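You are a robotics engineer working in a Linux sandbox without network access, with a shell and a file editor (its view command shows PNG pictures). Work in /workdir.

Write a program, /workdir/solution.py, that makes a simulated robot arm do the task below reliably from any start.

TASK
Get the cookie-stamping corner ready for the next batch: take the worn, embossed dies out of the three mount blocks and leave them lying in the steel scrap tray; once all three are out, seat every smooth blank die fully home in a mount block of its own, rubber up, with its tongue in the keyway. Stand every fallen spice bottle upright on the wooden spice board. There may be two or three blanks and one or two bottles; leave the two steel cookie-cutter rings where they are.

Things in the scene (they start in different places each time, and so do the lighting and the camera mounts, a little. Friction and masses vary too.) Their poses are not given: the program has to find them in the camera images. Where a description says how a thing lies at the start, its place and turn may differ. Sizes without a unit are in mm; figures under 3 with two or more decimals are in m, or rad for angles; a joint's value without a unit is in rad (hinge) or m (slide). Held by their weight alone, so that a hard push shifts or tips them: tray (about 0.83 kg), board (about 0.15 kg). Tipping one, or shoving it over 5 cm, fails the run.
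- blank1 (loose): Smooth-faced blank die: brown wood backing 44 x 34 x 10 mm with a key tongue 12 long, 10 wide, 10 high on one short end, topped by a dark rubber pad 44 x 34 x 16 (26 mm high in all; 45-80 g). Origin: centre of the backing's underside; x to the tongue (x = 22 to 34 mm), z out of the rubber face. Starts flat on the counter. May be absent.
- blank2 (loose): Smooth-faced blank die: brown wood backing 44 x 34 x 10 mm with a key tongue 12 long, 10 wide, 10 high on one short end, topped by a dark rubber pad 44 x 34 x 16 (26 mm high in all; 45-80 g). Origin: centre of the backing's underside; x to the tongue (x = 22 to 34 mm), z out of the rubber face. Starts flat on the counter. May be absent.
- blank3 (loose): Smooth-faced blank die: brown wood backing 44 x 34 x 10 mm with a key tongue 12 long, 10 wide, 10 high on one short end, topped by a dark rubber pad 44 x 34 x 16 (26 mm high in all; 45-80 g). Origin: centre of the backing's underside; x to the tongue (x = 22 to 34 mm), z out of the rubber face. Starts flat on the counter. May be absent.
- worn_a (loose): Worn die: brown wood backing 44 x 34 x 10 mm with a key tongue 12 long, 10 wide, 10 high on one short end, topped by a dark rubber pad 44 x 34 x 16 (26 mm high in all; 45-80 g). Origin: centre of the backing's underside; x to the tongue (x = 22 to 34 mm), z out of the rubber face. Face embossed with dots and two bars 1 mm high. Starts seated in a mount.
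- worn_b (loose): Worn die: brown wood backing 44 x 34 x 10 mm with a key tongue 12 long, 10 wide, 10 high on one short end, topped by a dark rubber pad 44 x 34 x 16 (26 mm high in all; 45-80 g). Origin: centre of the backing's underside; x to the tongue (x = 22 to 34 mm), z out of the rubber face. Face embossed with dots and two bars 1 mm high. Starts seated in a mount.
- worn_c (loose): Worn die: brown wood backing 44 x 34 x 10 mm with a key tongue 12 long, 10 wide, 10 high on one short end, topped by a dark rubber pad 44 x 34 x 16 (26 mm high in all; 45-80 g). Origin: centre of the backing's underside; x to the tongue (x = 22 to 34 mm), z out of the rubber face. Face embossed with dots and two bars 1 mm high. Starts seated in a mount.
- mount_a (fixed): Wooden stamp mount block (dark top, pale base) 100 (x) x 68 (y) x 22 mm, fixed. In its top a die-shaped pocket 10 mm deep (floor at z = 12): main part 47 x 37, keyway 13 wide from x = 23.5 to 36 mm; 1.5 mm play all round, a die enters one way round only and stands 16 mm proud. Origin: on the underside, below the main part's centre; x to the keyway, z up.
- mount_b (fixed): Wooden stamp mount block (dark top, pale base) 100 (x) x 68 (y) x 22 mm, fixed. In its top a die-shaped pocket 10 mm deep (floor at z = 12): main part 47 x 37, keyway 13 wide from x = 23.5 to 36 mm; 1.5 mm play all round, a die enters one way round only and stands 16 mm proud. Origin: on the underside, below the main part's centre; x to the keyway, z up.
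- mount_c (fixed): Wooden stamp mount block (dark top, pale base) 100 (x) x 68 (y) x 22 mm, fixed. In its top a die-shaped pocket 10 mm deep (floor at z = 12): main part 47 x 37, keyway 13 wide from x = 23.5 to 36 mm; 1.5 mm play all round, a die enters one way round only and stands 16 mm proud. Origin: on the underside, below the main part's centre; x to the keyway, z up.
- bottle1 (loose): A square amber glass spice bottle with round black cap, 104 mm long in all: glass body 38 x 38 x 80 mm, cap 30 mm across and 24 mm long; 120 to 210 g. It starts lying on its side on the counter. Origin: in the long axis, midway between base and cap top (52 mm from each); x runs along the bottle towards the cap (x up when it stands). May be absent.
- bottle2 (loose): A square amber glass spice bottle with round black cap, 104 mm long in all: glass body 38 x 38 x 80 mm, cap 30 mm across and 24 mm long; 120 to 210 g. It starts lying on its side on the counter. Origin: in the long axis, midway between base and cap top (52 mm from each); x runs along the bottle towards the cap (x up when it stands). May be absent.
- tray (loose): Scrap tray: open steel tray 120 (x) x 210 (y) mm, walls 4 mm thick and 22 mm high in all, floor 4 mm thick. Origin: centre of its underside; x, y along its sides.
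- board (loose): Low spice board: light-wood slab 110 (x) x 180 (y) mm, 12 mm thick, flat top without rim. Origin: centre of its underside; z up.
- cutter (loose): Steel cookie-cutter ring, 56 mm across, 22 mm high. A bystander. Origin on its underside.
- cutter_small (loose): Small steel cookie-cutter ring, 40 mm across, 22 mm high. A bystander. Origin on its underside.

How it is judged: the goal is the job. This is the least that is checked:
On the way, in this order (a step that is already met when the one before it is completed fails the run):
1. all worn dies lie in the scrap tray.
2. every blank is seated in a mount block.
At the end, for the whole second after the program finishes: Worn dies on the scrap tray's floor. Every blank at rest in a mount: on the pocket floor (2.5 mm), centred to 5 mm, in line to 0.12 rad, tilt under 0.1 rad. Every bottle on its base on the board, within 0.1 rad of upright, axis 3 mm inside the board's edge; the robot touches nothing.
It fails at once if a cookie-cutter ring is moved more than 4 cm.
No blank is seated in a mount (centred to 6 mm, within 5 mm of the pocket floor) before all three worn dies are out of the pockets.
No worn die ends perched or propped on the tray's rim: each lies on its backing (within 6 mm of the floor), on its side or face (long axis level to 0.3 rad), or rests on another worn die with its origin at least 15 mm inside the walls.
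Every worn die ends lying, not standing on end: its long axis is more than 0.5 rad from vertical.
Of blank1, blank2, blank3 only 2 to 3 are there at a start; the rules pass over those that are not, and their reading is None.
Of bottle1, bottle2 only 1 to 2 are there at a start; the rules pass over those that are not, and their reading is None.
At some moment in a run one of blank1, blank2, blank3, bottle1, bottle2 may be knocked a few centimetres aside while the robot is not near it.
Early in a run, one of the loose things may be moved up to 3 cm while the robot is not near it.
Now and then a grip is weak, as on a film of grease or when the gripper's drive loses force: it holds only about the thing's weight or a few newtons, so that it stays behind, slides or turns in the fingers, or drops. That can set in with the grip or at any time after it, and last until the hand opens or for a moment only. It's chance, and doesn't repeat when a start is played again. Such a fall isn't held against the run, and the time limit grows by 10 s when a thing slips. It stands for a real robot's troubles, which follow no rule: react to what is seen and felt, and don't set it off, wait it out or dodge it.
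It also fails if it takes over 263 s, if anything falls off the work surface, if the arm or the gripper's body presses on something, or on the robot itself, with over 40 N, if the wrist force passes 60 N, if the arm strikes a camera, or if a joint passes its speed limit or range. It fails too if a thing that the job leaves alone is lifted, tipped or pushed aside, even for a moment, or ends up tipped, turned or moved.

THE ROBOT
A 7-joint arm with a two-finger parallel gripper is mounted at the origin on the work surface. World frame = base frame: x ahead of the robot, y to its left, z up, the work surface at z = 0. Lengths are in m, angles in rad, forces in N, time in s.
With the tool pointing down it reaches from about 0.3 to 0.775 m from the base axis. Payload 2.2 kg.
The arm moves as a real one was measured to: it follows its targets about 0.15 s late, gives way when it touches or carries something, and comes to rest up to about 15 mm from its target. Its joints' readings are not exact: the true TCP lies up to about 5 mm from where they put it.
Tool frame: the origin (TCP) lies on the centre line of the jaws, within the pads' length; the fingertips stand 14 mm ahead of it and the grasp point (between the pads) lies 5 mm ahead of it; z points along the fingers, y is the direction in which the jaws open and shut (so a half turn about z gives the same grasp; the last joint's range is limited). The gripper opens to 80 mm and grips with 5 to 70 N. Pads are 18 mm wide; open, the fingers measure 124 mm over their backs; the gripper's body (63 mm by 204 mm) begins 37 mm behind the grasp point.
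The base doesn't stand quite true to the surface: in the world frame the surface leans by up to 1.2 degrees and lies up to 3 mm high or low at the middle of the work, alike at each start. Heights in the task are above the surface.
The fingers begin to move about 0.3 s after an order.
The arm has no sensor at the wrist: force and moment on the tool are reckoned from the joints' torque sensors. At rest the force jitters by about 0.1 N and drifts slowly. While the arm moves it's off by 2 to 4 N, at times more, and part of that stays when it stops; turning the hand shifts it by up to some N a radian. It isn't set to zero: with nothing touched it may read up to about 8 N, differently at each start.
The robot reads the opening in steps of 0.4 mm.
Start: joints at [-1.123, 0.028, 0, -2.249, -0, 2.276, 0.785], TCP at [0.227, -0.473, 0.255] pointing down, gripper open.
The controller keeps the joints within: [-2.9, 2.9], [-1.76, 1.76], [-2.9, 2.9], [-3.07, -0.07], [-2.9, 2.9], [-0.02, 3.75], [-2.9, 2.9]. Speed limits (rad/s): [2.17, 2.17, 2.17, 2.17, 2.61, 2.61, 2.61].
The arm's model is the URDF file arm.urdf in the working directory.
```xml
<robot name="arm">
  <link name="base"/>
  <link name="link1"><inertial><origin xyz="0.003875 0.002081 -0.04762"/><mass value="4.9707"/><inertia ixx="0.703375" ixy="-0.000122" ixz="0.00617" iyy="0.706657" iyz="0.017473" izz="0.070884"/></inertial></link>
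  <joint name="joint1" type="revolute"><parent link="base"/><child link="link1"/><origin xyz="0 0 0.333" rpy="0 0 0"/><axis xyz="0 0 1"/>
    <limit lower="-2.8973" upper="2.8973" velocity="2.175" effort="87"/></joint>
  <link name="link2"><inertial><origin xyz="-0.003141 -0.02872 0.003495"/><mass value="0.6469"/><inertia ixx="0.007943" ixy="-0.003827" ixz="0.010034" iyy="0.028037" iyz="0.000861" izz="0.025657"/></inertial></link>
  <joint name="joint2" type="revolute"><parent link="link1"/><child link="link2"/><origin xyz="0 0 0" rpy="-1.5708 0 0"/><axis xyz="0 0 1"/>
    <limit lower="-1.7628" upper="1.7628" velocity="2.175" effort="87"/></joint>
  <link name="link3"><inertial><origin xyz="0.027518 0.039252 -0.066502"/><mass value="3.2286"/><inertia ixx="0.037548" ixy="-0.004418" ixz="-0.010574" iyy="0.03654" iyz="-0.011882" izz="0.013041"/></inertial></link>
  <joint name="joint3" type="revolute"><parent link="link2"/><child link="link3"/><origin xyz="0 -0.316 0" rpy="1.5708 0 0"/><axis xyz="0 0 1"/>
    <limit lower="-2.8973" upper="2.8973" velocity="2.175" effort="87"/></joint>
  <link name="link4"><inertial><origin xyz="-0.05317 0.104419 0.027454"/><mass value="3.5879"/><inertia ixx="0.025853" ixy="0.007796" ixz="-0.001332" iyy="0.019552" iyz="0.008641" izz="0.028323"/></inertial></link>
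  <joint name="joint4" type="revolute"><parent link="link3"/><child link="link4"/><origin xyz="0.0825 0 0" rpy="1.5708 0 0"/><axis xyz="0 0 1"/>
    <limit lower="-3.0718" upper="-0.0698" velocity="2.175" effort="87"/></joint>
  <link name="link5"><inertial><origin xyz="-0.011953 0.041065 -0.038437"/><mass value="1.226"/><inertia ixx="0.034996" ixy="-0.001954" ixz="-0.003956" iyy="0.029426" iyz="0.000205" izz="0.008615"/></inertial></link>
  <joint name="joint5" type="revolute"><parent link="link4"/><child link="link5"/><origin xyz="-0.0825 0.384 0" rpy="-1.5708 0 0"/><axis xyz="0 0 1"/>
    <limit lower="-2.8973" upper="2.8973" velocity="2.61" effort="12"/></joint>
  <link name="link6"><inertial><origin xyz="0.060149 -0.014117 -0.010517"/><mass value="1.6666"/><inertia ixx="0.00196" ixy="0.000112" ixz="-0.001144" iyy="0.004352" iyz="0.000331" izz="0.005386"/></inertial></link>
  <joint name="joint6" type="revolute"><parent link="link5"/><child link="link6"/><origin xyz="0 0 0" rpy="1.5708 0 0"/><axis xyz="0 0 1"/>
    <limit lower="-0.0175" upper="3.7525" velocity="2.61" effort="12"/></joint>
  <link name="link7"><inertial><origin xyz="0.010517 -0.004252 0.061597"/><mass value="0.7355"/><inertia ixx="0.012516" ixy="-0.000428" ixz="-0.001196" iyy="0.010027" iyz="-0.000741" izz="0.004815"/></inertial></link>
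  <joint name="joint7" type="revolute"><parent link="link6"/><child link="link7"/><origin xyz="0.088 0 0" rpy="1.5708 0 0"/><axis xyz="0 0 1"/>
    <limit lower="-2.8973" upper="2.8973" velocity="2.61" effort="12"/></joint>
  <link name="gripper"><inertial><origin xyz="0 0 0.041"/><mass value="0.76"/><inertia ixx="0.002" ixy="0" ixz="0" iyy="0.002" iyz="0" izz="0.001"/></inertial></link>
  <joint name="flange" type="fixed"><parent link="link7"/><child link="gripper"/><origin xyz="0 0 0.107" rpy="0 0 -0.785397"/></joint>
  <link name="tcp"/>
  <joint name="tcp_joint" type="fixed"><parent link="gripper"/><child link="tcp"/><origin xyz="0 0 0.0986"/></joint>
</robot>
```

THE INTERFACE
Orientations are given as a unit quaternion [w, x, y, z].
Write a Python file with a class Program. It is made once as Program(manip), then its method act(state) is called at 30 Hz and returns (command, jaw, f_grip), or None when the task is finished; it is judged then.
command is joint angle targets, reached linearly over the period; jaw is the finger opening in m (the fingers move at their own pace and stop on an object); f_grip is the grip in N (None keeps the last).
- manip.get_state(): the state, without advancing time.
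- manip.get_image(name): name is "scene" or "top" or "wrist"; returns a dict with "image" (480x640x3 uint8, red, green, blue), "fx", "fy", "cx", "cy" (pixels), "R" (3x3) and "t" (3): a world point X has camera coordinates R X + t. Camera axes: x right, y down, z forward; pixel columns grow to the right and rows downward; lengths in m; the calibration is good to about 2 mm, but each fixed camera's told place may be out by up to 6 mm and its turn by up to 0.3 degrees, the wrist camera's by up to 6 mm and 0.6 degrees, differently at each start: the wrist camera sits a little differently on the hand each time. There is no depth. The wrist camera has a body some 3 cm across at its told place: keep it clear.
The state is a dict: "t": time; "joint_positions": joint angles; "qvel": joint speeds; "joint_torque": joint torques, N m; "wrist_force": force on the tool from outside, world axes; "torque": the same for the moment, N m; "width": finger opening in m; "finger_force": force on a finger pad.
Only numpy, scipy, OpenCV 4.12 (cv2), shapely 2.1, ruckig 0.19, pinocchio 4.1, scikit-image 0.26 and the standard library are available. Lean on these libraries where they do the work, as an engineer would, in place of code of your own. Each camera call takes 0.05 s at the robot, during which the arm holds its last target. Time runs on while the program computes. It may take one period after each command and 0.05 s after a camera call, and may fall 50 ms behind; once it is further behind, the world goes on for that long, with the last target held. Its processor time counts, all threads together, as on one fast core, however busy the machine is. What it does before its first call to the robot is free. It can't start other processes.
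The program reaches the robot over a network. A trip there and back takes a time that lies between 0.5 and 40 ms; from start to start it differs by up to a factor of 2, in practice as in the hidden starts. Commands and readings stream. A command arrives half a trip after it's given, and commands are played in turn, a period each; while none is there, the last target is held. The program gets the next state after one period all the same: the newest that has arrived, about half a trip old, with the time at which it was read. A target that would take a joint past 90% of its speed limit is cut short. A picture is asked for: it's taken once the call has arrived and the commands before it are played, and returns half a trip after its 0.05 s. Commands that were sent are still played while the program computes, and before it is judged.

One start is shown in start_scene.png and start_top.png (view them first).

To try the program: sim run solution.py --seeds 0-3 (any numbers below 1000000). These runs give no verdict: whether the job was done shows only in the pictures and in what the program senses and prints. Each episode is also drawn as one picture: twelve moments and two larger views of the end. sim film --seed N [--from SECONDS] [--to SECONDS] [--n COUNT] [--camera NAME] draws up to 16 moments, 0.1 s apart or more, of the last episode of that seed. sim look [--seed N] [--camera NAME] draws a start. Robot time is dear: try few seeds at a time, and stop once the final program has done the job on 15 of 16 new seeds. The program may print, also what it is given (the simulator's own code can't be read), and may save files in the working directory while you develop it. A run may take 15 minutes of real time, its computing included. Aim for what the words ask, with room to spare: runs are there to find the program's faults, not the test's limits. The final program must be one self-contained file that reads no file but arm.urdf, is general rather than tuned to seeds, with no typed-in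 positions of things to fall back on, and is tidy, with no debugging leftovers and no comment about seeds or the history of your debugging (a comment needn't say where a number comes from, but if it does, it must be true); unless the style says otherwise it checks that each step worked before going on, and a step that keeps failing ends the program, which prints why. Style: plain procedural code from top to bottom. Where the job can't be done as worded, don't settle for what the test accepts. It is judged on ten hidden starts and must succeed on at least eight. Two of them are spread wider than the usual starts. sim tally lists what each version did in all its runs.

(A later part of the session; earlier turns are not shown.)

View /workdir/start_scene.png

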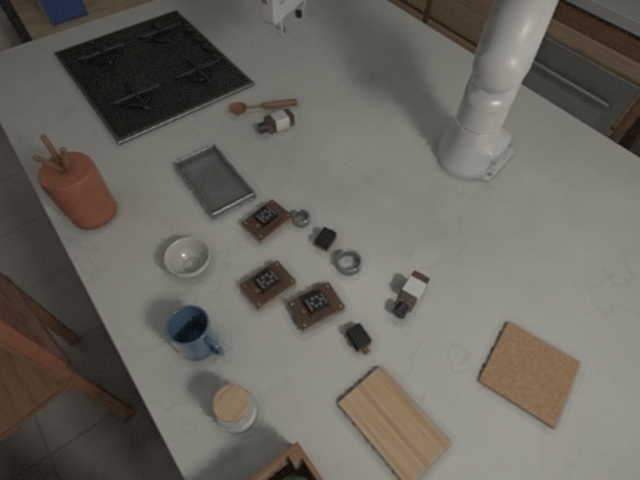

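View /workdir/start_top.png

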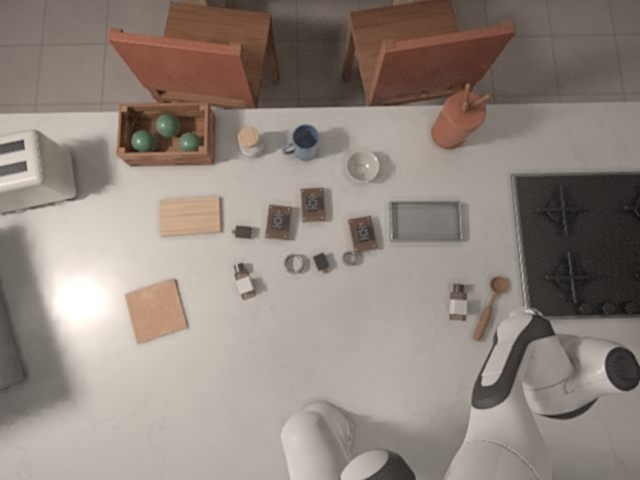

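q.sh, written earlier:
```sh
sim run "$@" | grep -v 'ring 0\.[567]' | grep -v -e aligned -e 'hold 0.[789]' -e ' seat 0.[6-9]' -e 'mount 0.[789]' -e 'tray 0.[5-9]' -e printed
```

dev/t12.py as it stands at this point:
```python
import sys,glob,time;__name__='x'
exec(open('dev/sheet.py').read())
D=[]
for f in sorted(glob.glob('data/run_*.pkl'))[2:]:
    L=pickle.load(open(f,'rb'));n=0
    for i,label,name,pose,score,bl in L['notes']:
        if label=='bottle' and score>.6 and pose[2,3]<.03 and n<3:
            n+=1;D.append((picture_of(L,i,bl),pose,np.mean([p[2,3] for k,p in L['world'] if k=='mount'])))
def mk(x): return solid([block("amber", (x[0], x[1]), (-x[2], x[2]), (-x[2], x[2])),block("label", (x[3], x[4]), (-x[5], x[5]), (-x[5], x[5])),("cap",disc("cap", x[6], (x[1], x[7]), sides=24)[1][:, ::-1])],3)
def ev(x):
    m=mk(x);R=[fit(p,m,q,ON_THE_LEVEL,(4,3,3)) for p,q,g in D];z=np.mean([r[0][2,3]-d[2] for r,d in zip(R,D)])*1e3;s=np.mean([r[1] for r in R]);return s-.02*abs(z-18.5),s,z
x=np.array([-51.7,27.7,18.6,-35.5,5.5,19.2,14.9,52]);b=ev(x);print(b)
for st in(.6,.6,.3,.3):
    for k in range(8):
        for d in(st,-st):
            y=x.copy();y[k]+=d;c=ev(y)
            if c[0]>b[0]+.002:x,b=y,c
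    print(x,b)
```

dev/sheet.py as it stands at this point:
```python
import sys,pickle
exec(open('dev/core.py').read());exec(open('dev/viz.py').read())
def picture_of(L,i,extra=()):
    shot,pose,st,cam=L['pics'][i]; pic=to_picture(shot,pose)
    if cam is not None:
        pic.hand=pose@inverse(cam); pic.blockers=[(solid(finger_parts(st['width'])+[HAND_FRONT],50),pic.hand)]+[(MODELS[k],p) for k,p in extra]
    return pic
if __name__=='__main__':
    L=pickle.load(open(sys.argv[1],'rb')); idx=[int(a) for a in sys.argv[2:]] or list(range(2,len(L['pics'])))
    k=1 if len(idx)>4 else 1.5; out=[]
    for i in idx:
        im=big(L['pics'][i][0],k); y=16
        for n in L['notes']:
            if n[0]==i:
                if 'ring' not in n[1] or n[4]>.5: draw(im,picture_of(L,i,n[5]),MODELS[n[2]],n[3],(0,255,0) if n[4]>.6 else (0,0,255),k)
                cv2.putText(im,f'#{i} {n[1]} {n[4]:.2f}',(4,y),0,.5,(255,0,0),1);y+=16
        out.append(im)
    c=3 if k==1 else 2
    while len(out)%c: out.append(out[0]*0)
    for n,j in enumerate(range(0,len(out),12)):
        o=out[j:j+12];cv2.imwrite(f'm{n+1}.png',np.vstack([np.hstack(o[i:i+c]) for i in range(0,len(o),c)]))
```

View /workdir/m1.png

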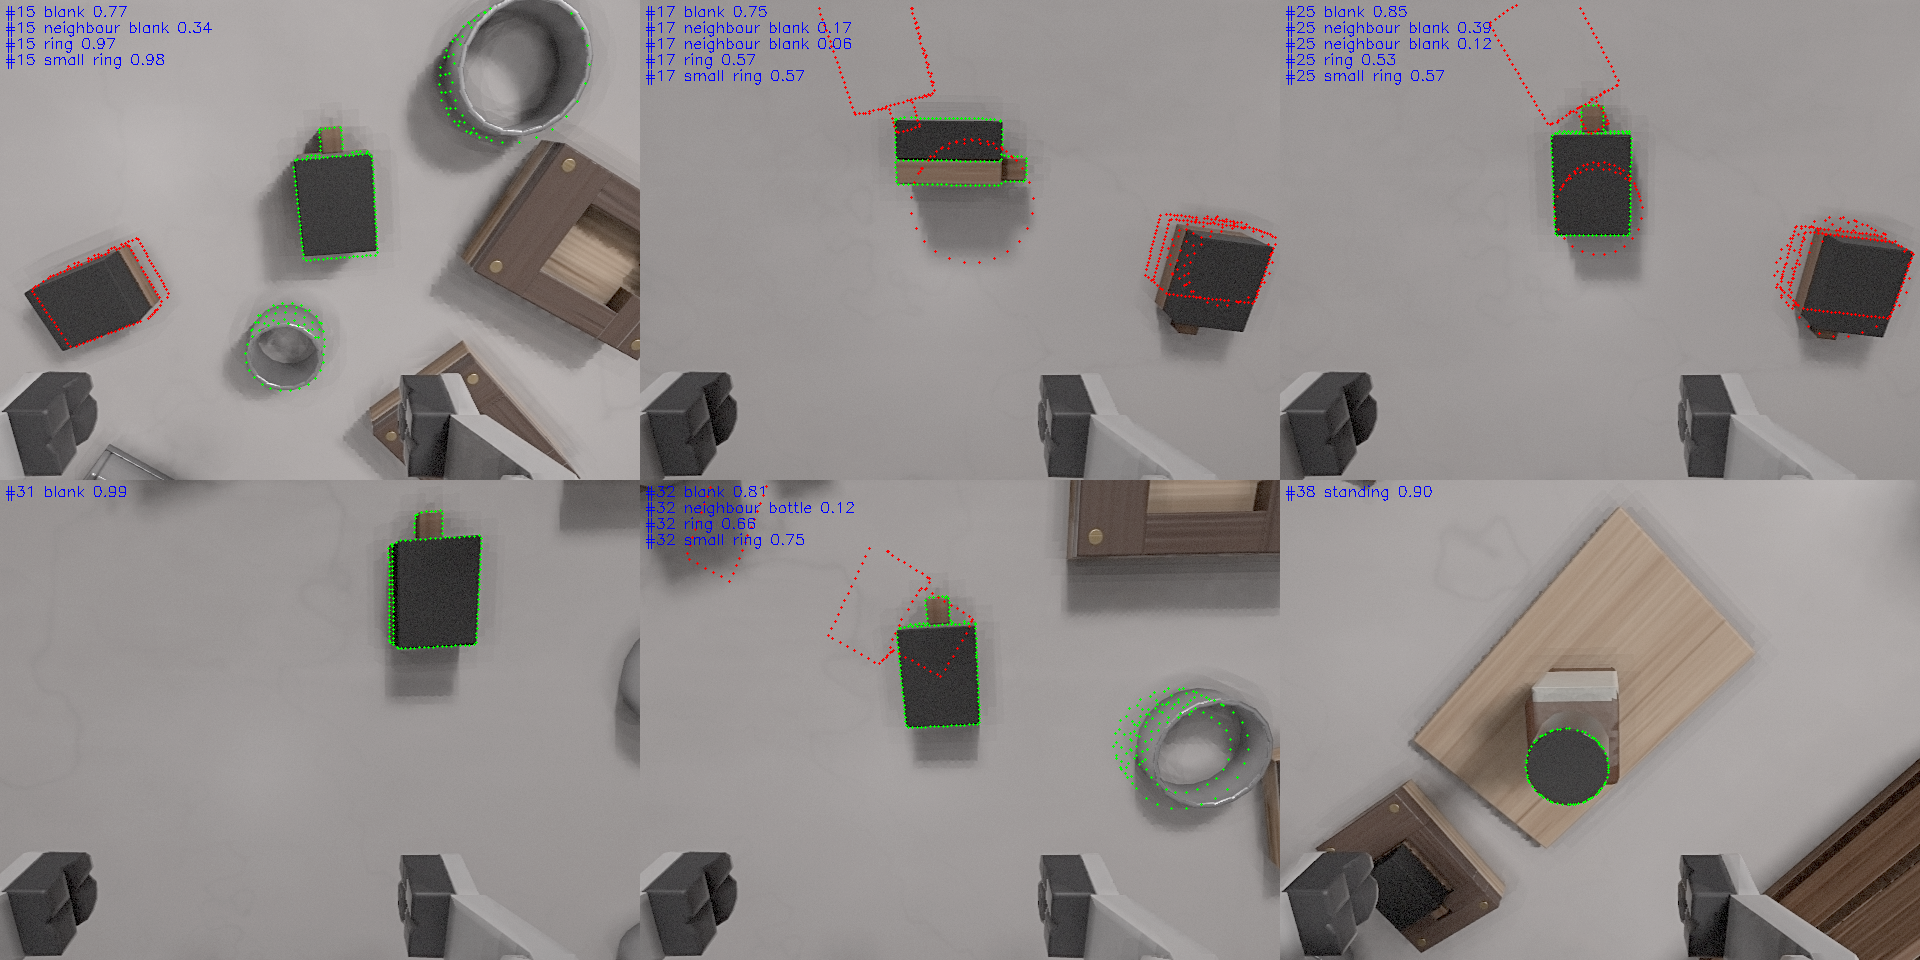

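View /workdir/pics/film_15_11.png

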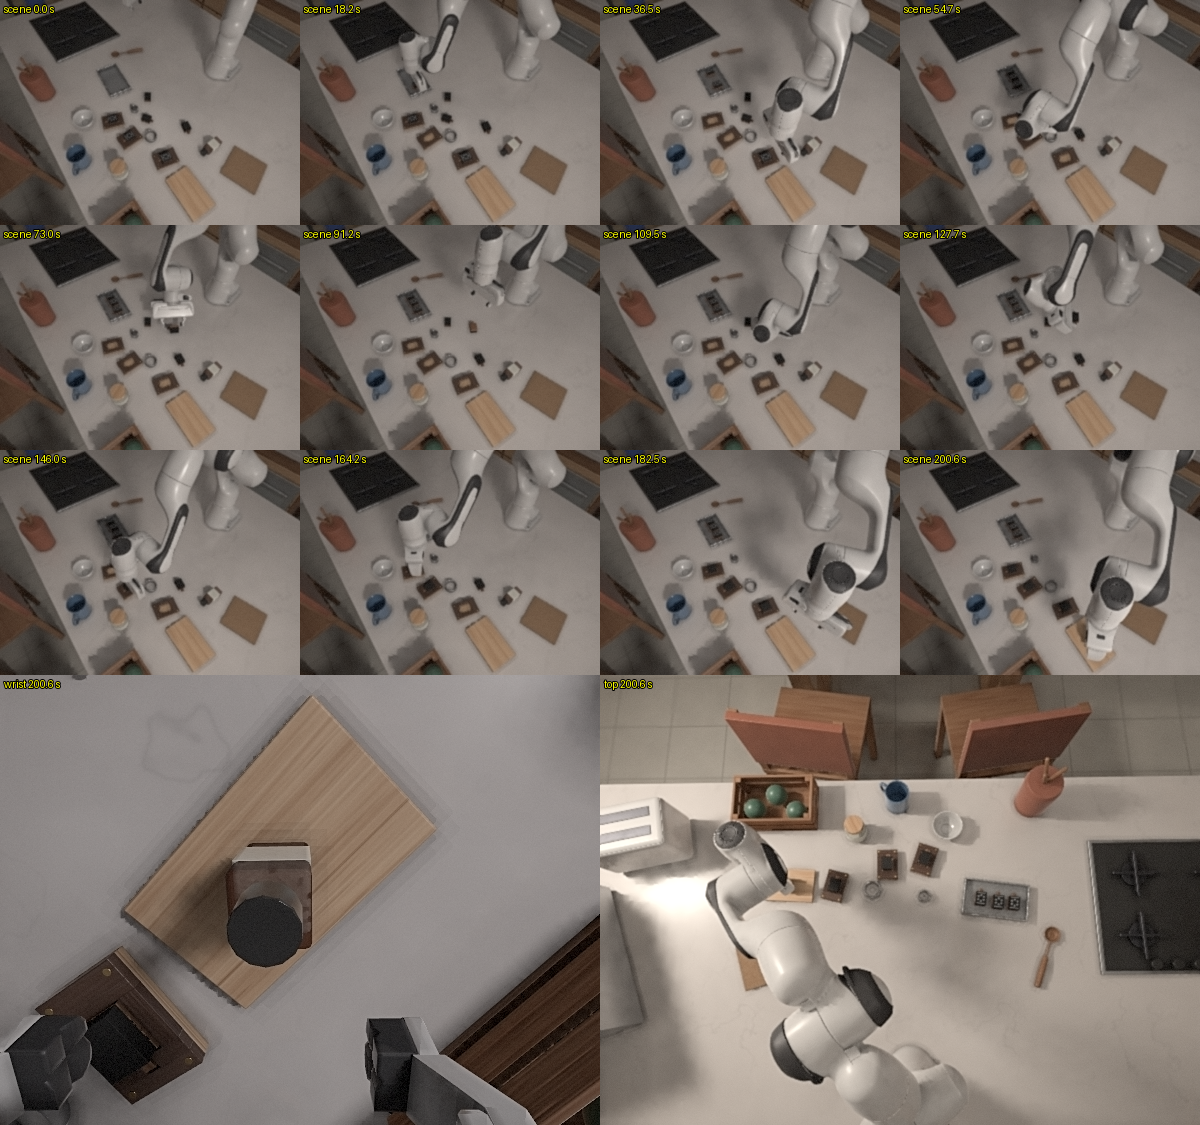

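```bash
cd /workdir; export OMP_NUM_THREADS=1; cat > dev/t12.py <<'EOF'
import sys,pickle,glob,time
exec(open('dev/sheet.py').read().split("if __name__")[0])
for f in sorted(glob.glob('data/run_*.pkl'))[2:]:
    L=pickle.load(open(f,'rb'))
    for n in L['notes']:
        if n[1] in('blank','bottle') and .6<n[4]<.93:
            pic=picture_of(L,n[0]); m=MODELS[n[2]]
            p0,s0=fit(pic,m,n[3],ON_THE_LEVEL)
            p1,s1=best_fit(pic,m,[shift(*s)@n[3] for s in grid(.004,.004)],ON_THE_LEVEL)
            p2,s2=best_fit(pic,m,[shift(*s+z*Z)@n[3] for s in grid(.002,.002) for z in (-.004,0,.004)],ON_THE_LEVEL,reaches=(5,4,3,3))
            print(f[-13:-4],n[0],n[1],f'{n[4]:.2f} {s0:.2f} {s1:.2f} {s2:.2f}',(pose_error(p0,n[3])[[0,1,2,5]]*1e3).round(1),(pose_error(p1,n[3])[[0,1,2,5]]*1e3).round(1),(pose_error(p2,n[3])[[0,1,2,5]]*1e3).round(1))
EOF
python dev/t12.py
```

```text
226314103 2 bottle 0.86 0.94 0.94 0.95 [0.3 0.1 1.  5.6] [0.3 0.1 1.  5.6] [0.3 0.1 1.  5.6]
226314103 16 blank 0.83 0.83 0.83 0.83 [-0.  -0.  -0.  -0.1] [-0.  -0.  -0.  -0.1] [ 0.   0.   0.1 -0.2]
226314103 23 bottle 0.80 0.96 0.96 0.97 [0.3 0.3 1.1 7.5] [0.3 0.3 1.  7.4] [0.3 0.3 1.2 7.8]
226314103 32 bottle 0.63 0.57 0.57 0.60 [ 0.6  0.3  3.9 -2.4] [ 0.6  0.3  3.8 -2.4] [ 0.4 -0.   2.7  1.2]
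226516910 2 bottle 0.72 0.99 0.99 0.99 [ 0.2 -0.3  1.1 -3.9] [ 0.2 -0.3  1.1 -4. ] [ 0.3 -0.3  1.2 -3.8]
226516910 23 bottle 0.66 0.99 1.00 1.00 [ 0.  -0.2  0.4 -5. ] [ 0.  -0.2  0.4 -5.1] [-0.  -0.2  0.2 -5.3]
226516910 24 bottle 0.78 0.88 0.88 0.91 [0.4 0.1 1.2 1.7] [0.4 0.1 1.2 1.7] [0.4 0.1 1.1 1.7]
226520138 17 blank 0.88 0.89 0.89 0.89 [ 0.   0.   0.  -1.2] [ 0.  -0.  -0.  -1.1] [ 0.1 -0.  -0.4 -0.5]
226520138 21 bottle 0.75 0.82 0.82 0.93 [ 0.3  0.5  4.5 -7.2] [ 0.3  0.5  4.5 -7.3] [-0.   0.4  3.4 -5.9]
226520138 24 bottle 0.74 0.87 0.88 0.88 [ 0.2  0.   0.9 -0.9] [ 0.2  0.   0.9 -0.9] [ 0.2  0.   0.9 -0.9]
226575005 24 blank 0.79 0.96 0.96 0.97 [ 0.4 -0.1 -0.9  0.8] [ 0.4 -0.1 -0.9  0.8] [ 0.5 -0.2 -1.7  7.1]
226575005 31 bottle 0.75 0.99 0.99 0.99 [0.2 0.1 0.5 5.3] [0.2 0.1 0.5 5.3] [0.2 0.1 0.5 5.3]
226722891 11 bottle 0.91 0.96 0.96 0.96 [ 0.1  0.4 -1.  -8.8] [-0.2  0.7 -1.5 -8.3] [-1.   1.5 -2.9 -6.5]
226768961 25 bottle 0.88 0.91 0.92 0.93 [ 0.2 -0.8  2.5 -2. ] [ 0.2 -0.7  2.5 -2.2] [ 0.2 -0.7  2.4 -1.9]
226768961 26 bottle 0.72 0.93 0.93 0.93 [0.3 0.3 1.3 3.3] [0.3 0.3 1.3 3.3] [0.4 0.3 1.4 3.1]
226768961 27 bottle 0.73 0.98 0.98 0.97 [0.3 0.2 1.3 3.2] [0.3 0.2 1.3 3.2] [0.3 0.2 1.3 3.2]
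226768961 28 bottle 0.74 0.94 0.94 0.94 [0.3 0.2 1.2 4.1] [0.3 0.2 1.2 4.1] [0.3 0.2 1.1 4.2]
226768961 29 bottle 0.75 0.95 0.95 0.95 [0.3 0.3 1.2 4.1] [0.3 0.3 1.2 4.1] [0.4 0.3 1.2 3.9]
226768961 30 bottle 0.75 0.94 0.96 0.95 [0.3 0.3 1.2 3.4] [0.3 0.3 1.2 3.6] [0.3 0.3 1.2 3.6]
226768961 31 bottle 0.72 0.95 0.96 0.96 [0.3 0.3 1.2 3.1] [0.3 0.3 1.3 3.4] [0.3 0.3 1.2 3.4]
226768961 32 bottle 0.72 0.95 0.95 0.95 [0.4 0.2 1.3 3.2] [0.4 0.2 1.3 3.2] [0.4 0.2 1.3 3.2]
226768961 33 bottle 0.72 0.93 0.95 0.95 [0.3 0.3 1.3 2.6] [0.3 0.3 1.2 2.6] [0.3 0.3 1.3 2.8]
226831400 2 bottle 0.75 0.94 0.94 0.95 [0.4 0.3 1.6 0.1] [0.4 0.3 1.6 0.1] [0.3 0.3 1.4 0.1]
226831400 15 blank 0.73 0.75 0.75 0.75 [ 0.   0.   0.1 -1.2] [ 0.   0.1  0.2 -1.1] [ 0.   0.  -0.1 -1.1]
226831400 16 bottle 0.89 0.97 0.98 0.98 [1.8 0.3 2.2 0.9] [1.7 0.3 2.1 1.2] [1.1 0.2 0.9 1.8]
226831400 29 bottle 0.76 0.99 1.00 1.00 [0.3 0.1 1.3 7.5] [0.3 0.1 1.3 7.6] [0.3 0.1 1.2 7.7]
226831400 36 bottle 0.79 0.96 0.96 0.96 [0.4 0.2 1.6 2.6] [0.4 0.2 1.6 2.6] [0.4 0.2 1.6 2.6]
227099861 17 blank 0.87 0.87 0.87 0.87 [-0.   0.  -0.  -0.1] [-0.   0.  -0.  -0.1] [-0.   0.  -0.2  0.3]
227099861 24 blank 0.87 0.86 0.88 0.89 [-0.  -0.  -0.2 -0.5] [-0.  -0.  -0.2 -0.3] [-0.  -0.1 -0.9 -3.5]
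227099861 31 bottle 0.86 0.87 0.87 0.87 [ 0.  0.  0. -0.] [ 0. -0.  0. -0.] [-0.   0.1 -0.1 -2.8]
227538528 15 blank 0.77 0.75 0.77 0.79 [-0.   0.   0.1 -1. ] [-1.1  1.6 -0.1 -3.2] [-1.2  1.7  0.2 -3.7]
227538528 17 blank 0.75 0.75 0.79 0.87 [ 0.   0.   0.1 -0.1] [-7.3  2.9 -5.9  1.7] [-1.6 -0.5 -6.9  0.3]
227538528 25 blank 0.85 0.84 0.84 0.88 [ 0.   0.   0.1 -0.4] [ 0.   0.   0.1 -0.4] [-0.1 -0.6 -2.   6.1]
227538528 32 blank 0.81 0.81 0.82 0.83 [0.  0.  0.  0.1] [0. 0. 0. 0.] [-0.1 -0.1 -0.4 -0.4]
```

```bash
cd /workdir; sh dev/q.sh dev/drop.py --seeds 8,9,12 2>&1 | grep -v neighbour
```

```text
seed 8: ran (111.52 s, 13.44 s of it while the program computed)
  peaks (forces smoothed over 0.04 s; joint_speed as a share of its limit): {'wrist_N': 8.89, 'joint_speed': 0.76}
    found ['mount', 'mount', 'mount', 'board', 'bottle', 'blank', 'blank', 'tray']
    t 6.0 worn cost 1.1 open 0.048 tilt 0 tray
    INJECT worn 11.7
    13 s: trouble with a worn: it slipped out of the fingers
        #4 fallen worn 0.95 [671.7 281.2  24.5]
        #5 fallen worn 0.83 [669.7 282.8  27.2]
    t 23.2 worn cost 1.1 open 0.048 tilt 1 tray
    set 4.6 [ 3.6 -1.8 12.1]
        #9 placed 0.91 [646.9 221.6   1.2]
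    t 35.5 worn cost 1.4 open 0.048 tilt 1 tray
    set 0.9 [ 2.7 -1.1  9. ]
        #13 placed 0.96 [627.2 333.2   1.6]
        #14 blank 0.99 [ 554.7 -101.5    0.8]
    t 50.1 blank cost 0.3 open 0.048 tilt 0 mount
    INJECT blank 55.8
    54 s: trouble with a blank: it slipped out of the fingers
        #15 blank 1.00 [ 558.4 -104.4    0.6]
    t 56.3 blank cost 0.8 open 0.048 tilt 0 mount
    pressed 0.3 [0.3 7.5 7.9]
        #17 seated 0.93 [679.5  45.8  11.8]
    rival 0.79
        #18 blank 0.92 [464.3 -21.8  -1.7]
        #18 ring 0.99 [554.3  29.2  -1. ]
        #18 small ring 0.84 [ 4.403e+02 -7.780e+01 -2.000e-01]
    t 70.9 blank cost 4.7 open 0.041 tilt 0 mount
    pressed -0.5 [-0.9  8.2  7.8]
        #20 seated 0.95 [497.9 125.   10.9]
    rival 0.86
        #21 board 0.81 [ 5.606e+02 -3.948e+02  2.000e-01]
        #22 bottle 0.92 [ 429.5 -118.8   19.4]
        #22 small ring 0.89 [437.5 -77.8  -0.5]
    t 88.1 bottle cost 14.1 open 0.052 tilt 0 None
    INJECT bottle 92.5
    93 s: trouble with a bottle: it slipped out of the fingers
        #23 bottle 0.88 [ 418.7 -124.4   19.5]
        #23 small ring 1.00 [435.7 -49.4  -0.6]
    t 95.6 bottle cost 2.7 open 0.052 tilt 30 board
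    set 1.7 [5.6 4.3 9.2]
        #25 standing 0.90 [ 566.1 -394.6   68.4]
    done after 110 s
    saved data/run_227699363.pkl cam [0.0021 0.0024 0.0016]
seed 9: ran (111.17 s, 25.18 s of it while the program computed)
  peaks (forces smoothed over 0.04 s; joint_speed as a share of its limit): {'wrist_N': 6.43, 'joint_speed': 0.67}
        #2 blank 0.23 [ 422.8 -155.5   -3.7]
    found ['mount', 'mount', 'mount', 'board', 'bottle', 'bottle', 'blank', 'blank', 'tray']
    t 7.9 worn cost 1.1 open 0.048 tilt 0 tray
    set 1.4 [-4.8  1.   2.3]
        #6 placed 0.89 [ 544.  -296.9    4.8]
    t 20.7 worn cost 2.6 open 0.048 tilt 0 tray
    INJECT worn 24.7
    26 s: trouble with a worn: it slipped out of the fingers
        #8 worn 0.51 [700.  -74.9  13. ]
        #9 fallen worn 0.95 [700.7 -88.3  17.8]
        #10 fallen worn 0.96 [700.  -85.6  18.7]
    t 34.3 worn cost 6.5 open 0.058 tilt 23 tray
    set 0.4 [-7.2  1.3  3.7]
        #13 placed 0.98 [ 537.4 -178.     4.2]
    t 50.7 worn cost 6.1 open 0.048 tilt 0 tray
    set 0.2 [-7.6  2.   2.1]
        #17 placed 0.92 [ 545.4 -239.     5.6]
        #18 blank 0.89 [ 365.1 -242.1    1.4]
    t 64.8 blank cost 0.6 open 0.048 tilt 0 mount
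        #19 seat 0.45 [625.4 178.3  -1.4]
    pressed -0.6 [-6.9 -2.5  1.3]
        #20 seated 0.98 [625.6 176.5  10.5]
    rival 0.81
        #21 blank 0.88 [453.3  98.9  -1.9]
        #21 ring 0.92 [543.3 129.9  -1. ]
    t 80.5 blank cost 0.8 open 0.048 tilt 0 mount
    INJECT blank 86.4
    87 s: trouble with a blank: it slipped out of the fingers
        #22 fallen blank 0.54 [572.7 -10.7  35.1]
        #23 fallen blank 0.53 [573.6 -18.   48.2]
        #25 fallen blank 0.49 [529.  -43.6  58.1]
        #26 fallen blank 0.58 [401.6 298.   22.3]
        #27 fallen blank 0.49 [403.8 311.4  52. ]
    giving up after 108 s: the blank can't be found
    saved data/run_227708015.pkl cam [ 0.0012 -0.0022  0.0021]
seed 12: ran (197.07 s, 25.24 s of it while the program computed)
  peaks (forces smoothed over 0.04 s; joint_speed as a share of its limit): {'wrist_N': 14.9, 'joint_speed': 0.96}
        #2 blank 0.27 [693.7  80.6   5.3]
        #3 blank 0.28 [517.1 -73.2  -0.9]
    found ['mount', 'mount', 'mount', 'board', 'bottle', 'bottle', 'blank', 'blank', 'tray']
    t 10.2 worn cost 1.1 open 0.048 tilt 0 tray
    set 2.4 [2.  5.8 6.6]
        #7 placed 0.91 [ 489.8 -351.6    5.7]
    t 23.2 worn cost 1.1 open 0.048 tilt 0 tray
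    INJECT worn 27.8
    29 s: trouble with a worn: it slipped out of the fingers
        #9 worn 0.67 [ 636.  -140.1   12.3]
    t 31.5 worn cost 1.1 open 0.048 tilt 0 tray
    set -1.2 [1.4 5.3 1.6]
        #12 placed 0.88 [ 497.4 -463.4    7.1]
    t 46.0 worn cost 11.0 open 0.048 tilt 1 tray
        #15 hold 0.66 [ 0.6  0.2 -1.   0.1 -0.8 -2.8]
    set 0.2 [0.2 6.6 3.6]
        #16 placed 0.94 [ 490.8 -405.6    7.2]
        #17 blank 1.00 [ 471.4 -126.8    1.2]
        #17 small ring 0.99 [521.4 -68.8   1. ]
    t 66.4 blank cost 0.8 open 0.048 tilt 1 mount
    INJECT blank 72.2
    74 s: trouble with a blank: it slipped out of the fingers
        #19 fallen blank 0.98 [ 632.7 -138.     7.3]
        #20 seated 0.86 [ 636.7 -138.5   12.5]
    rival 0.61
        #21 blank 0.24 [4.769e+02 9.630e+01 2.000e-01]
        #22 fallen blank 1.00 [504.6 106.5  -1.1]
        #23 fallen blank 0.92 [503.9 109.1  -2.3]
    t 87.5 blank cost 4.5 open 0.048 tilt 20 mount
    pressed -1.7 [3.4 7.6 0.8]
        #25 seated 0.79 [579.4  12.6  11.5]
    rival 0.82
        #26 board 0.97 [539.1 236.5  -2.9]
        #27 bottle 0.91 [ 331.1 -311.1   21.5]
    t 110.6 bottle cost 2.0 open 0.052 tilt 30 board
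    INJECT bottle 117.2
        #28 hold 0.39 [ 1.1  0.7 -1.9 -0.1 -0.1 -1.4]
        #28 hold 0.49 [ -1.3  -1.2   0.4  -0.3 -51.4  -1.7]
        #28 hold 0.47 [ 3.000e+00 -1.000e-01  4.100e+00  2.000e-01  1.154e+02 -2.400e+00]
    the bottle doesn't sit well in the hand, putting it aside
        #29 bottle 0.43 [360.5 197.9  29.6]
        #30 standing 0.00 [309.3  92.1  47.8]
        #30 fallen bottle 1.00 [362.8 191.9  17.5]
        #31 standing 0.28 [373.2 177.8  44.7]
        #31 fallen bottle 0.98 [361.  194.2  17. ]
    t 132.9 bottle cost 2.1 open 0.052 tilt 31 board
    set 2.0 [ 2.2  7.9 -2.4]
        #33 standing 0.21 [557.2 186.1  49.2]
        #34 standing 0.35 [458.  196.4  57.2]
        #34 fallen bottle 0.99 [416.4 194.2  14.7]
        #35 standing 0.34 [422.1 195.1  51.6]
        #35 fallen bottle 0.95 [417.3 197.9  17.8]
    t 160.3 bottle cost 3.2 open 0.052 tilt 39 board
        #36 hold 0.66 [ 3.   0.1 -0.9  0.3 -1.   7.7]
    set 0.5 [2.2 7.2 2.1]
        #37 standing 0.85 [564.5 192.8  62. ]
        #38 bottle 0.96 [367.7 352.7  16.4]
    t 179.7 bottle cost 9.4 open 0.052 tilt 30 board
    set 2.6 [3.3 4.5 6.5]
        #40 standing 0.86 [534.9 290.2  62.6]
    done after 196 s
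    saved data/run_227778899.pkl cam [-0.0013  0.0003  0.0043]
seed 8 drawn, picture: /workdir/pics/film_18_8.png
seed 9 drawn, picture: /workdir/pics/film_18_9.png
seed 12 drawn, picture: /workdir/pics/film_18_12.png
3 run
```

```bash
cd /workdir; export OMP_NUM_THREADS=1; sim tally | tail -3; python dev/sheet.py data/run_227699363.pkl 18 22 23; cp m1.png m3.png;  python dev/sheet.py data/run_227708015.pkl 21 22 23 24 25 26; cp m1.png m4.png; python dev/sheet.py data/run_227778899.pkl 28 29 31 32 33 34 ; sim film --seed 8 --from 89.5 --to 94 --n 12 --camera wrist
```

View /workdir/m3.png

View /workdir/m4.png

View /workdir/m1.png

```text
version 9, dev/fl.py: 1 runs, on seeds 11; peak wrist force 9 N, highest fall 0 mm, largest shift of a thing to be left alone 0 mm
version 10, dev/drop.py: 3 runs, on seeds 8-9,12; peak wrist force 15 N, highest fall 92 mm, largest shift of a thing to be left alone 36 mm
The program as it stands hasn't run.
picture: /workdir/pics/part_0_8.png
```

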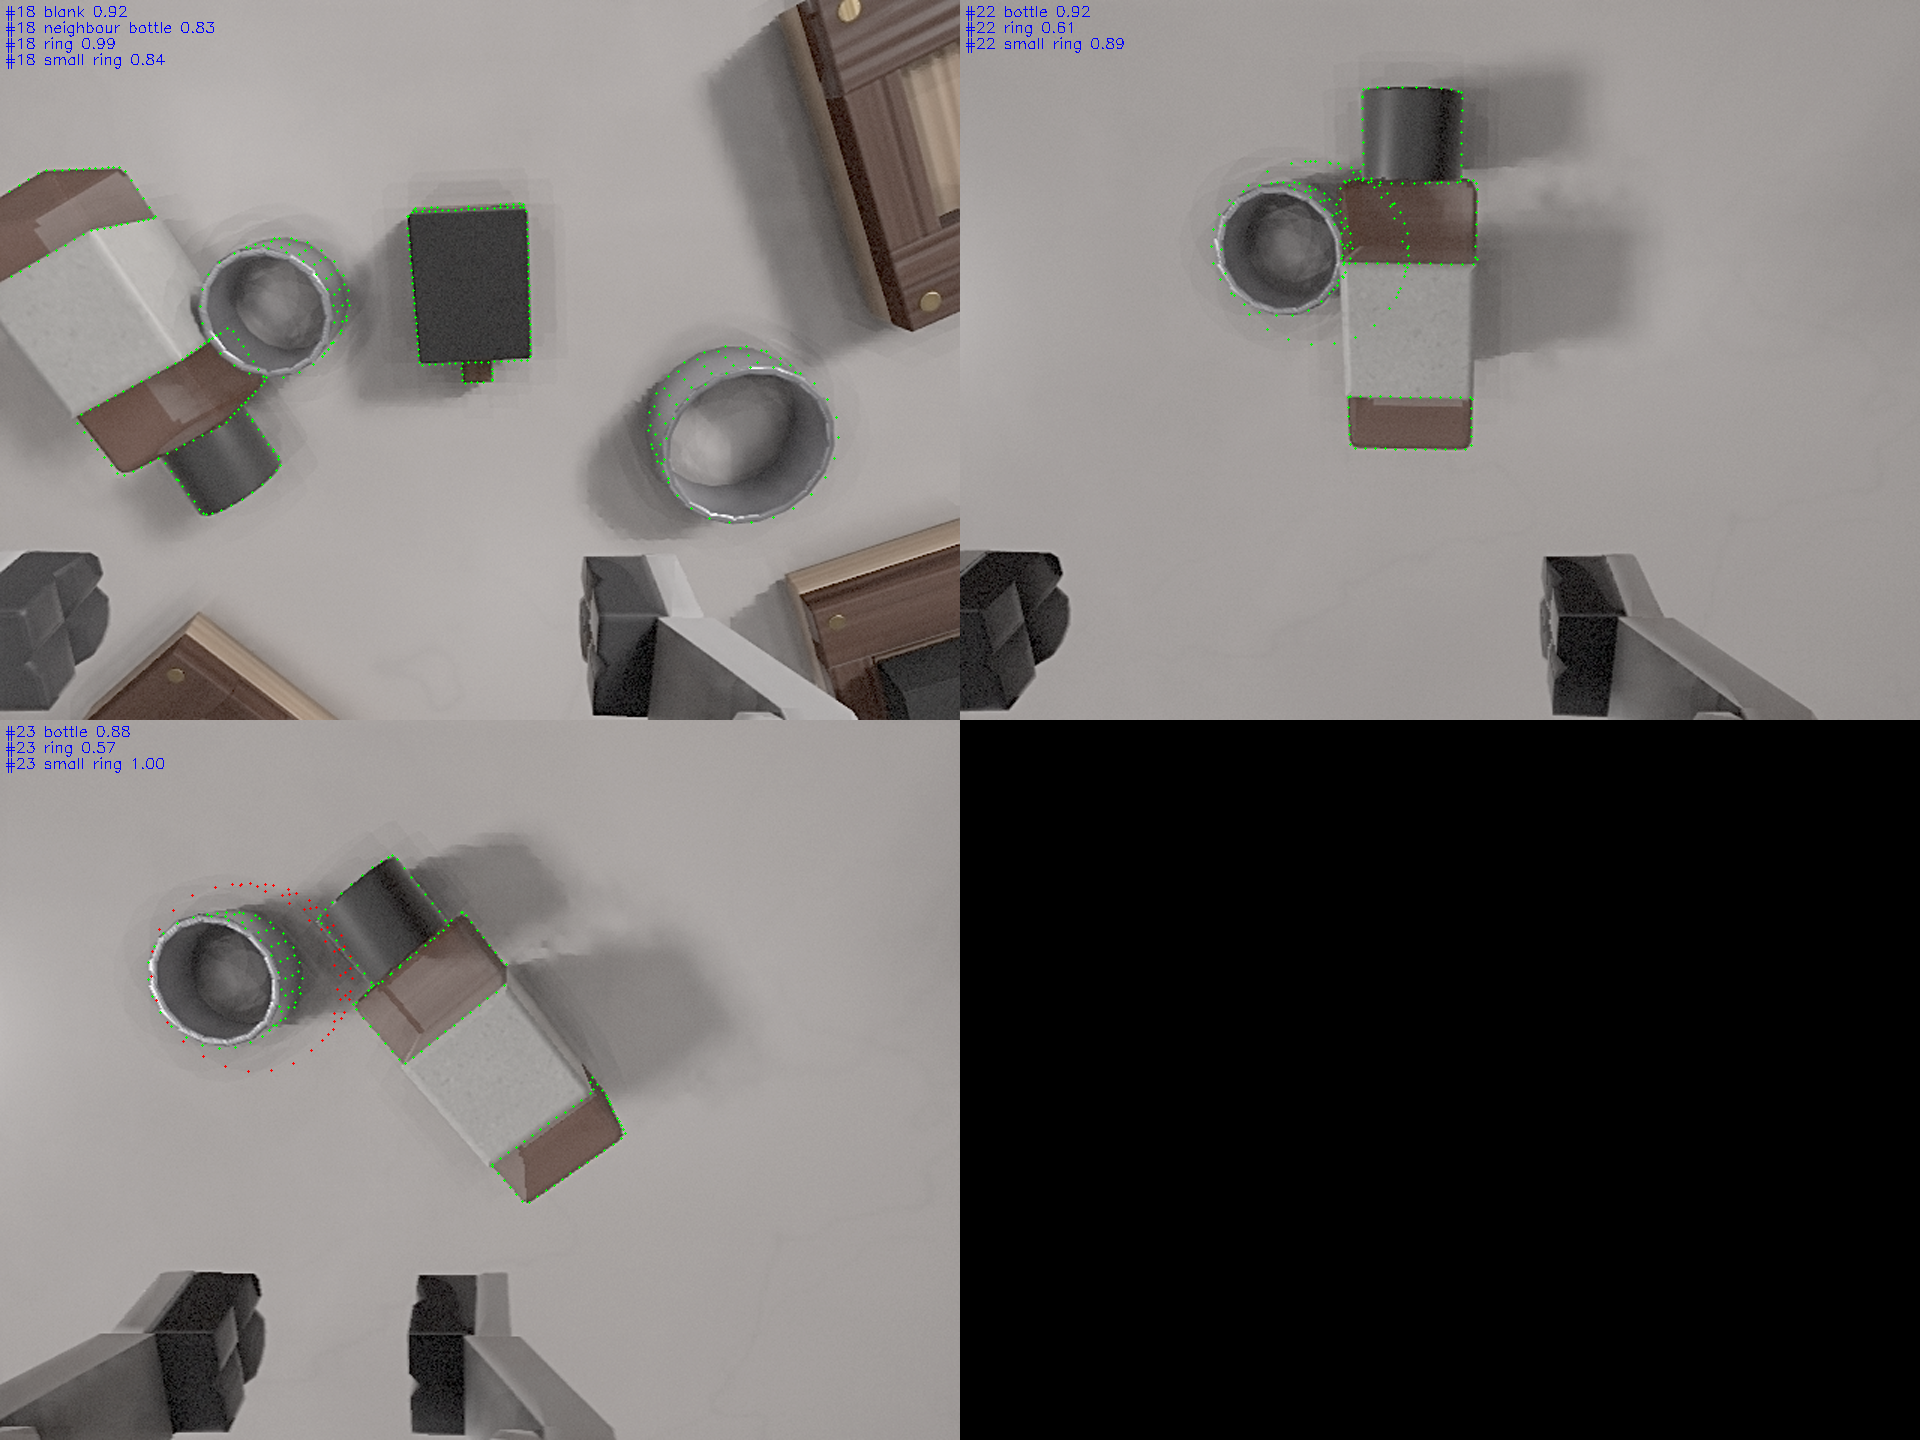

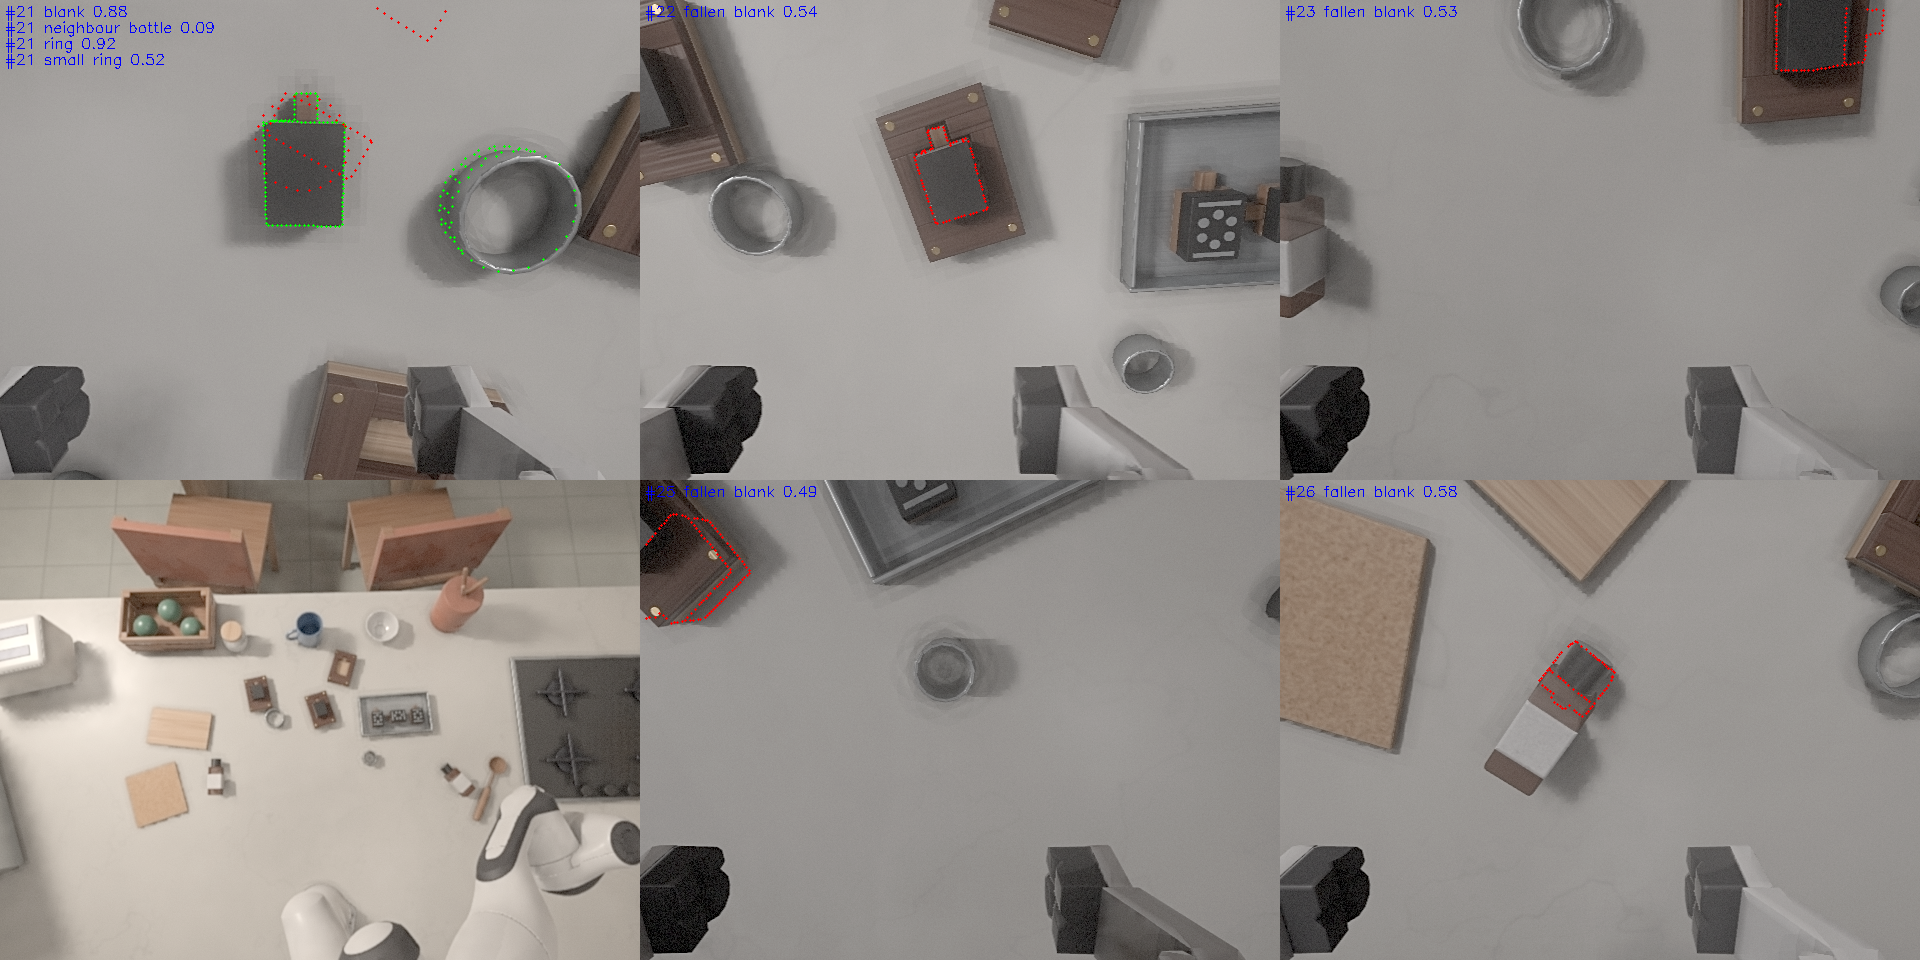

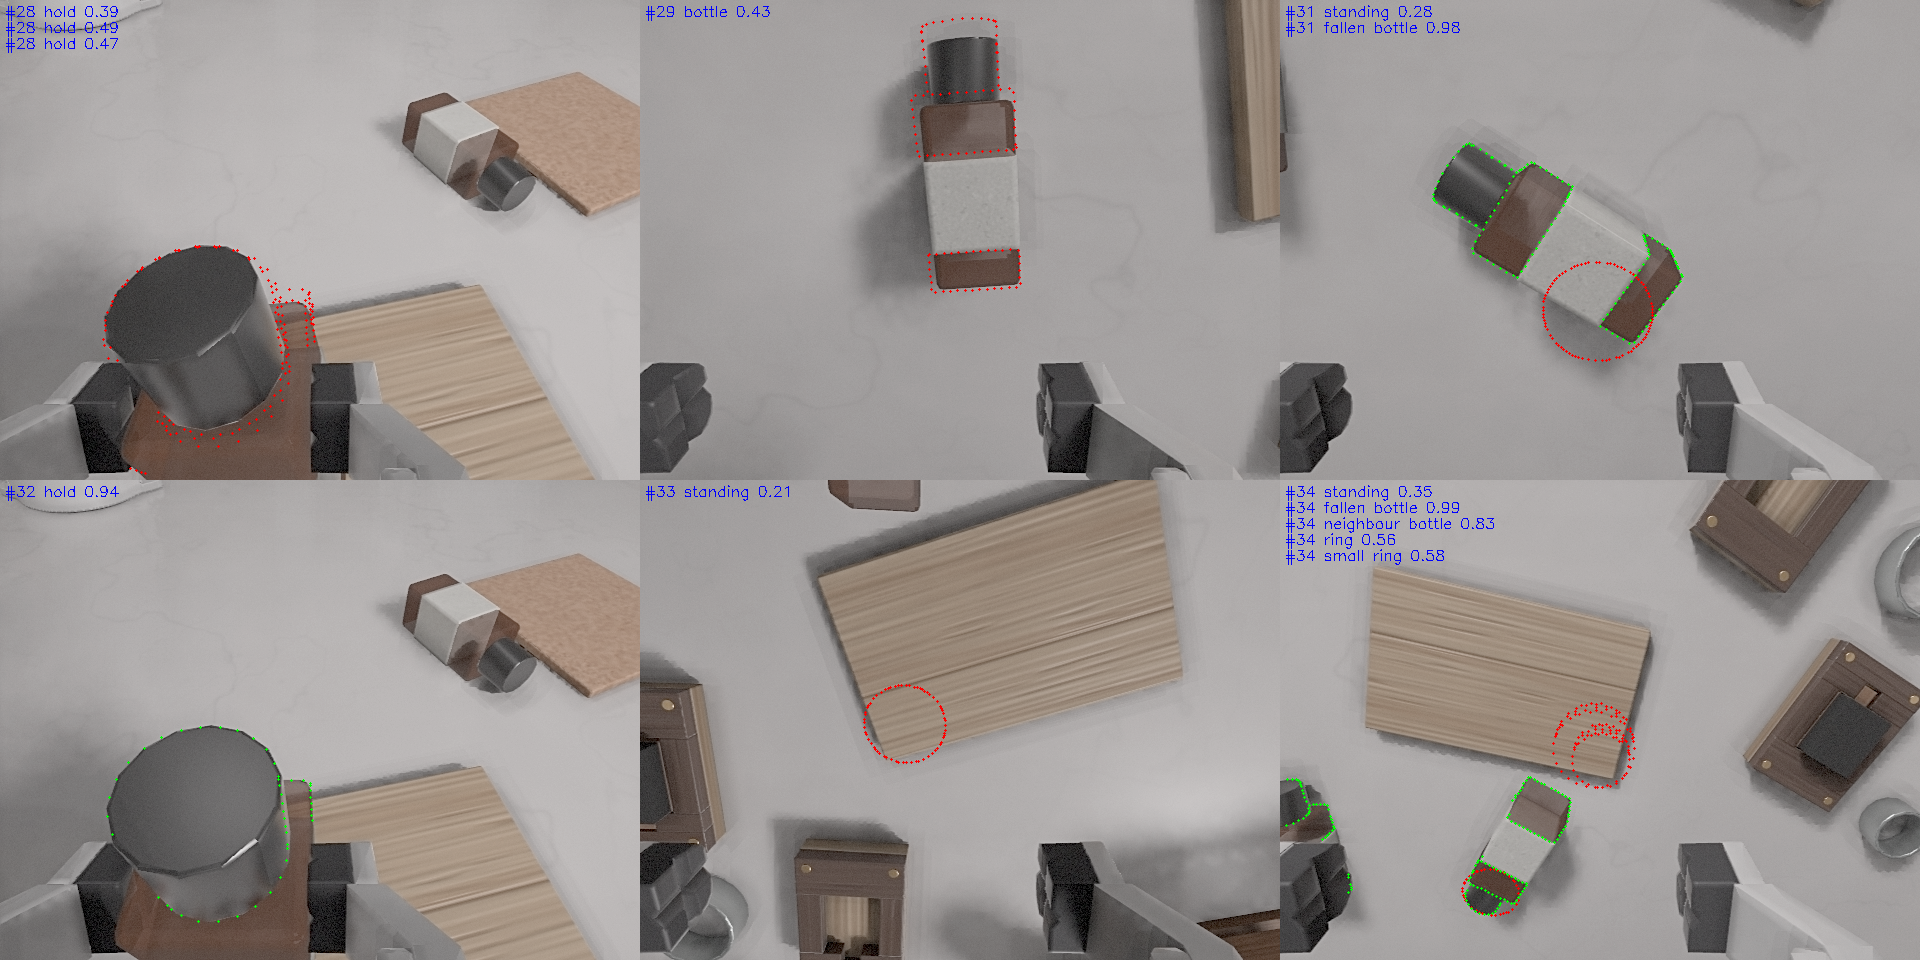

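```bash
cd /workdir; export OMP_NUM_THREADS=1; python - <<'EOF'
import pickle,numpy as np
L=pickle.load(open('data/run_227778899.pkl','rb'))
print([(i,round(p[2]['t'],1)) for i,p in enumerate(L['pics'])][27:])
lim=np.array([2.17]*4+[2.61]*3)
r=[(np.abs(s['qvel']/lim).max(),s['t'],np.abs(s['qvel']/lim).argmax()) for s,q,c in L['ticks']]
print(sorted(r)[::-1][:12])
EOF
sim film --seed 12 --from 143 --to 148 --n 16 --camera wrist
```

```text
[(27, 110.6), (28, 119.1), (29, 127.9), (30, 130.4), (31, 132.9), (32, 142.7), (33, 153.8), (34, 157.4), (35, 160.3), (36, 171.7), (37, 178.1), (38, 179.7), (39, 188.9), (40, 195.2)]
[(np.float64(0.9582531918167534), 149.65, np.int64(3)), (np.float64(0.9414452107985324), 149.6167, np.int64(3)), (np.float64(0.9386364069381898), 149.6833, np.int64(3)), (np.float64(0.8999669392856083), 149.7167, np.int64(3)), (np.float64(0.8929600048859528), 149.5833, np.int64(3)), (np.float64(0.855489661827992), 149.75, np.int64(3)), (np.float64(0.8219146546551969), 149.55, np.int64(3)), (np.float64(0.8148306544425568), 149.7833, np.int64(3)), (np.float64(0.8009201885391073), 121.2667, np.int64(3)), (np.float64(0.7941310740020681), 121.3, np.int64(3)), (np.float64(0.7938680926767142), 149.2833, np.int64(1)), (np.float64(0.7869608557318968), 149.3167, np.int64(1))]
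picture: /workdir/pics/part_1_12.png
```

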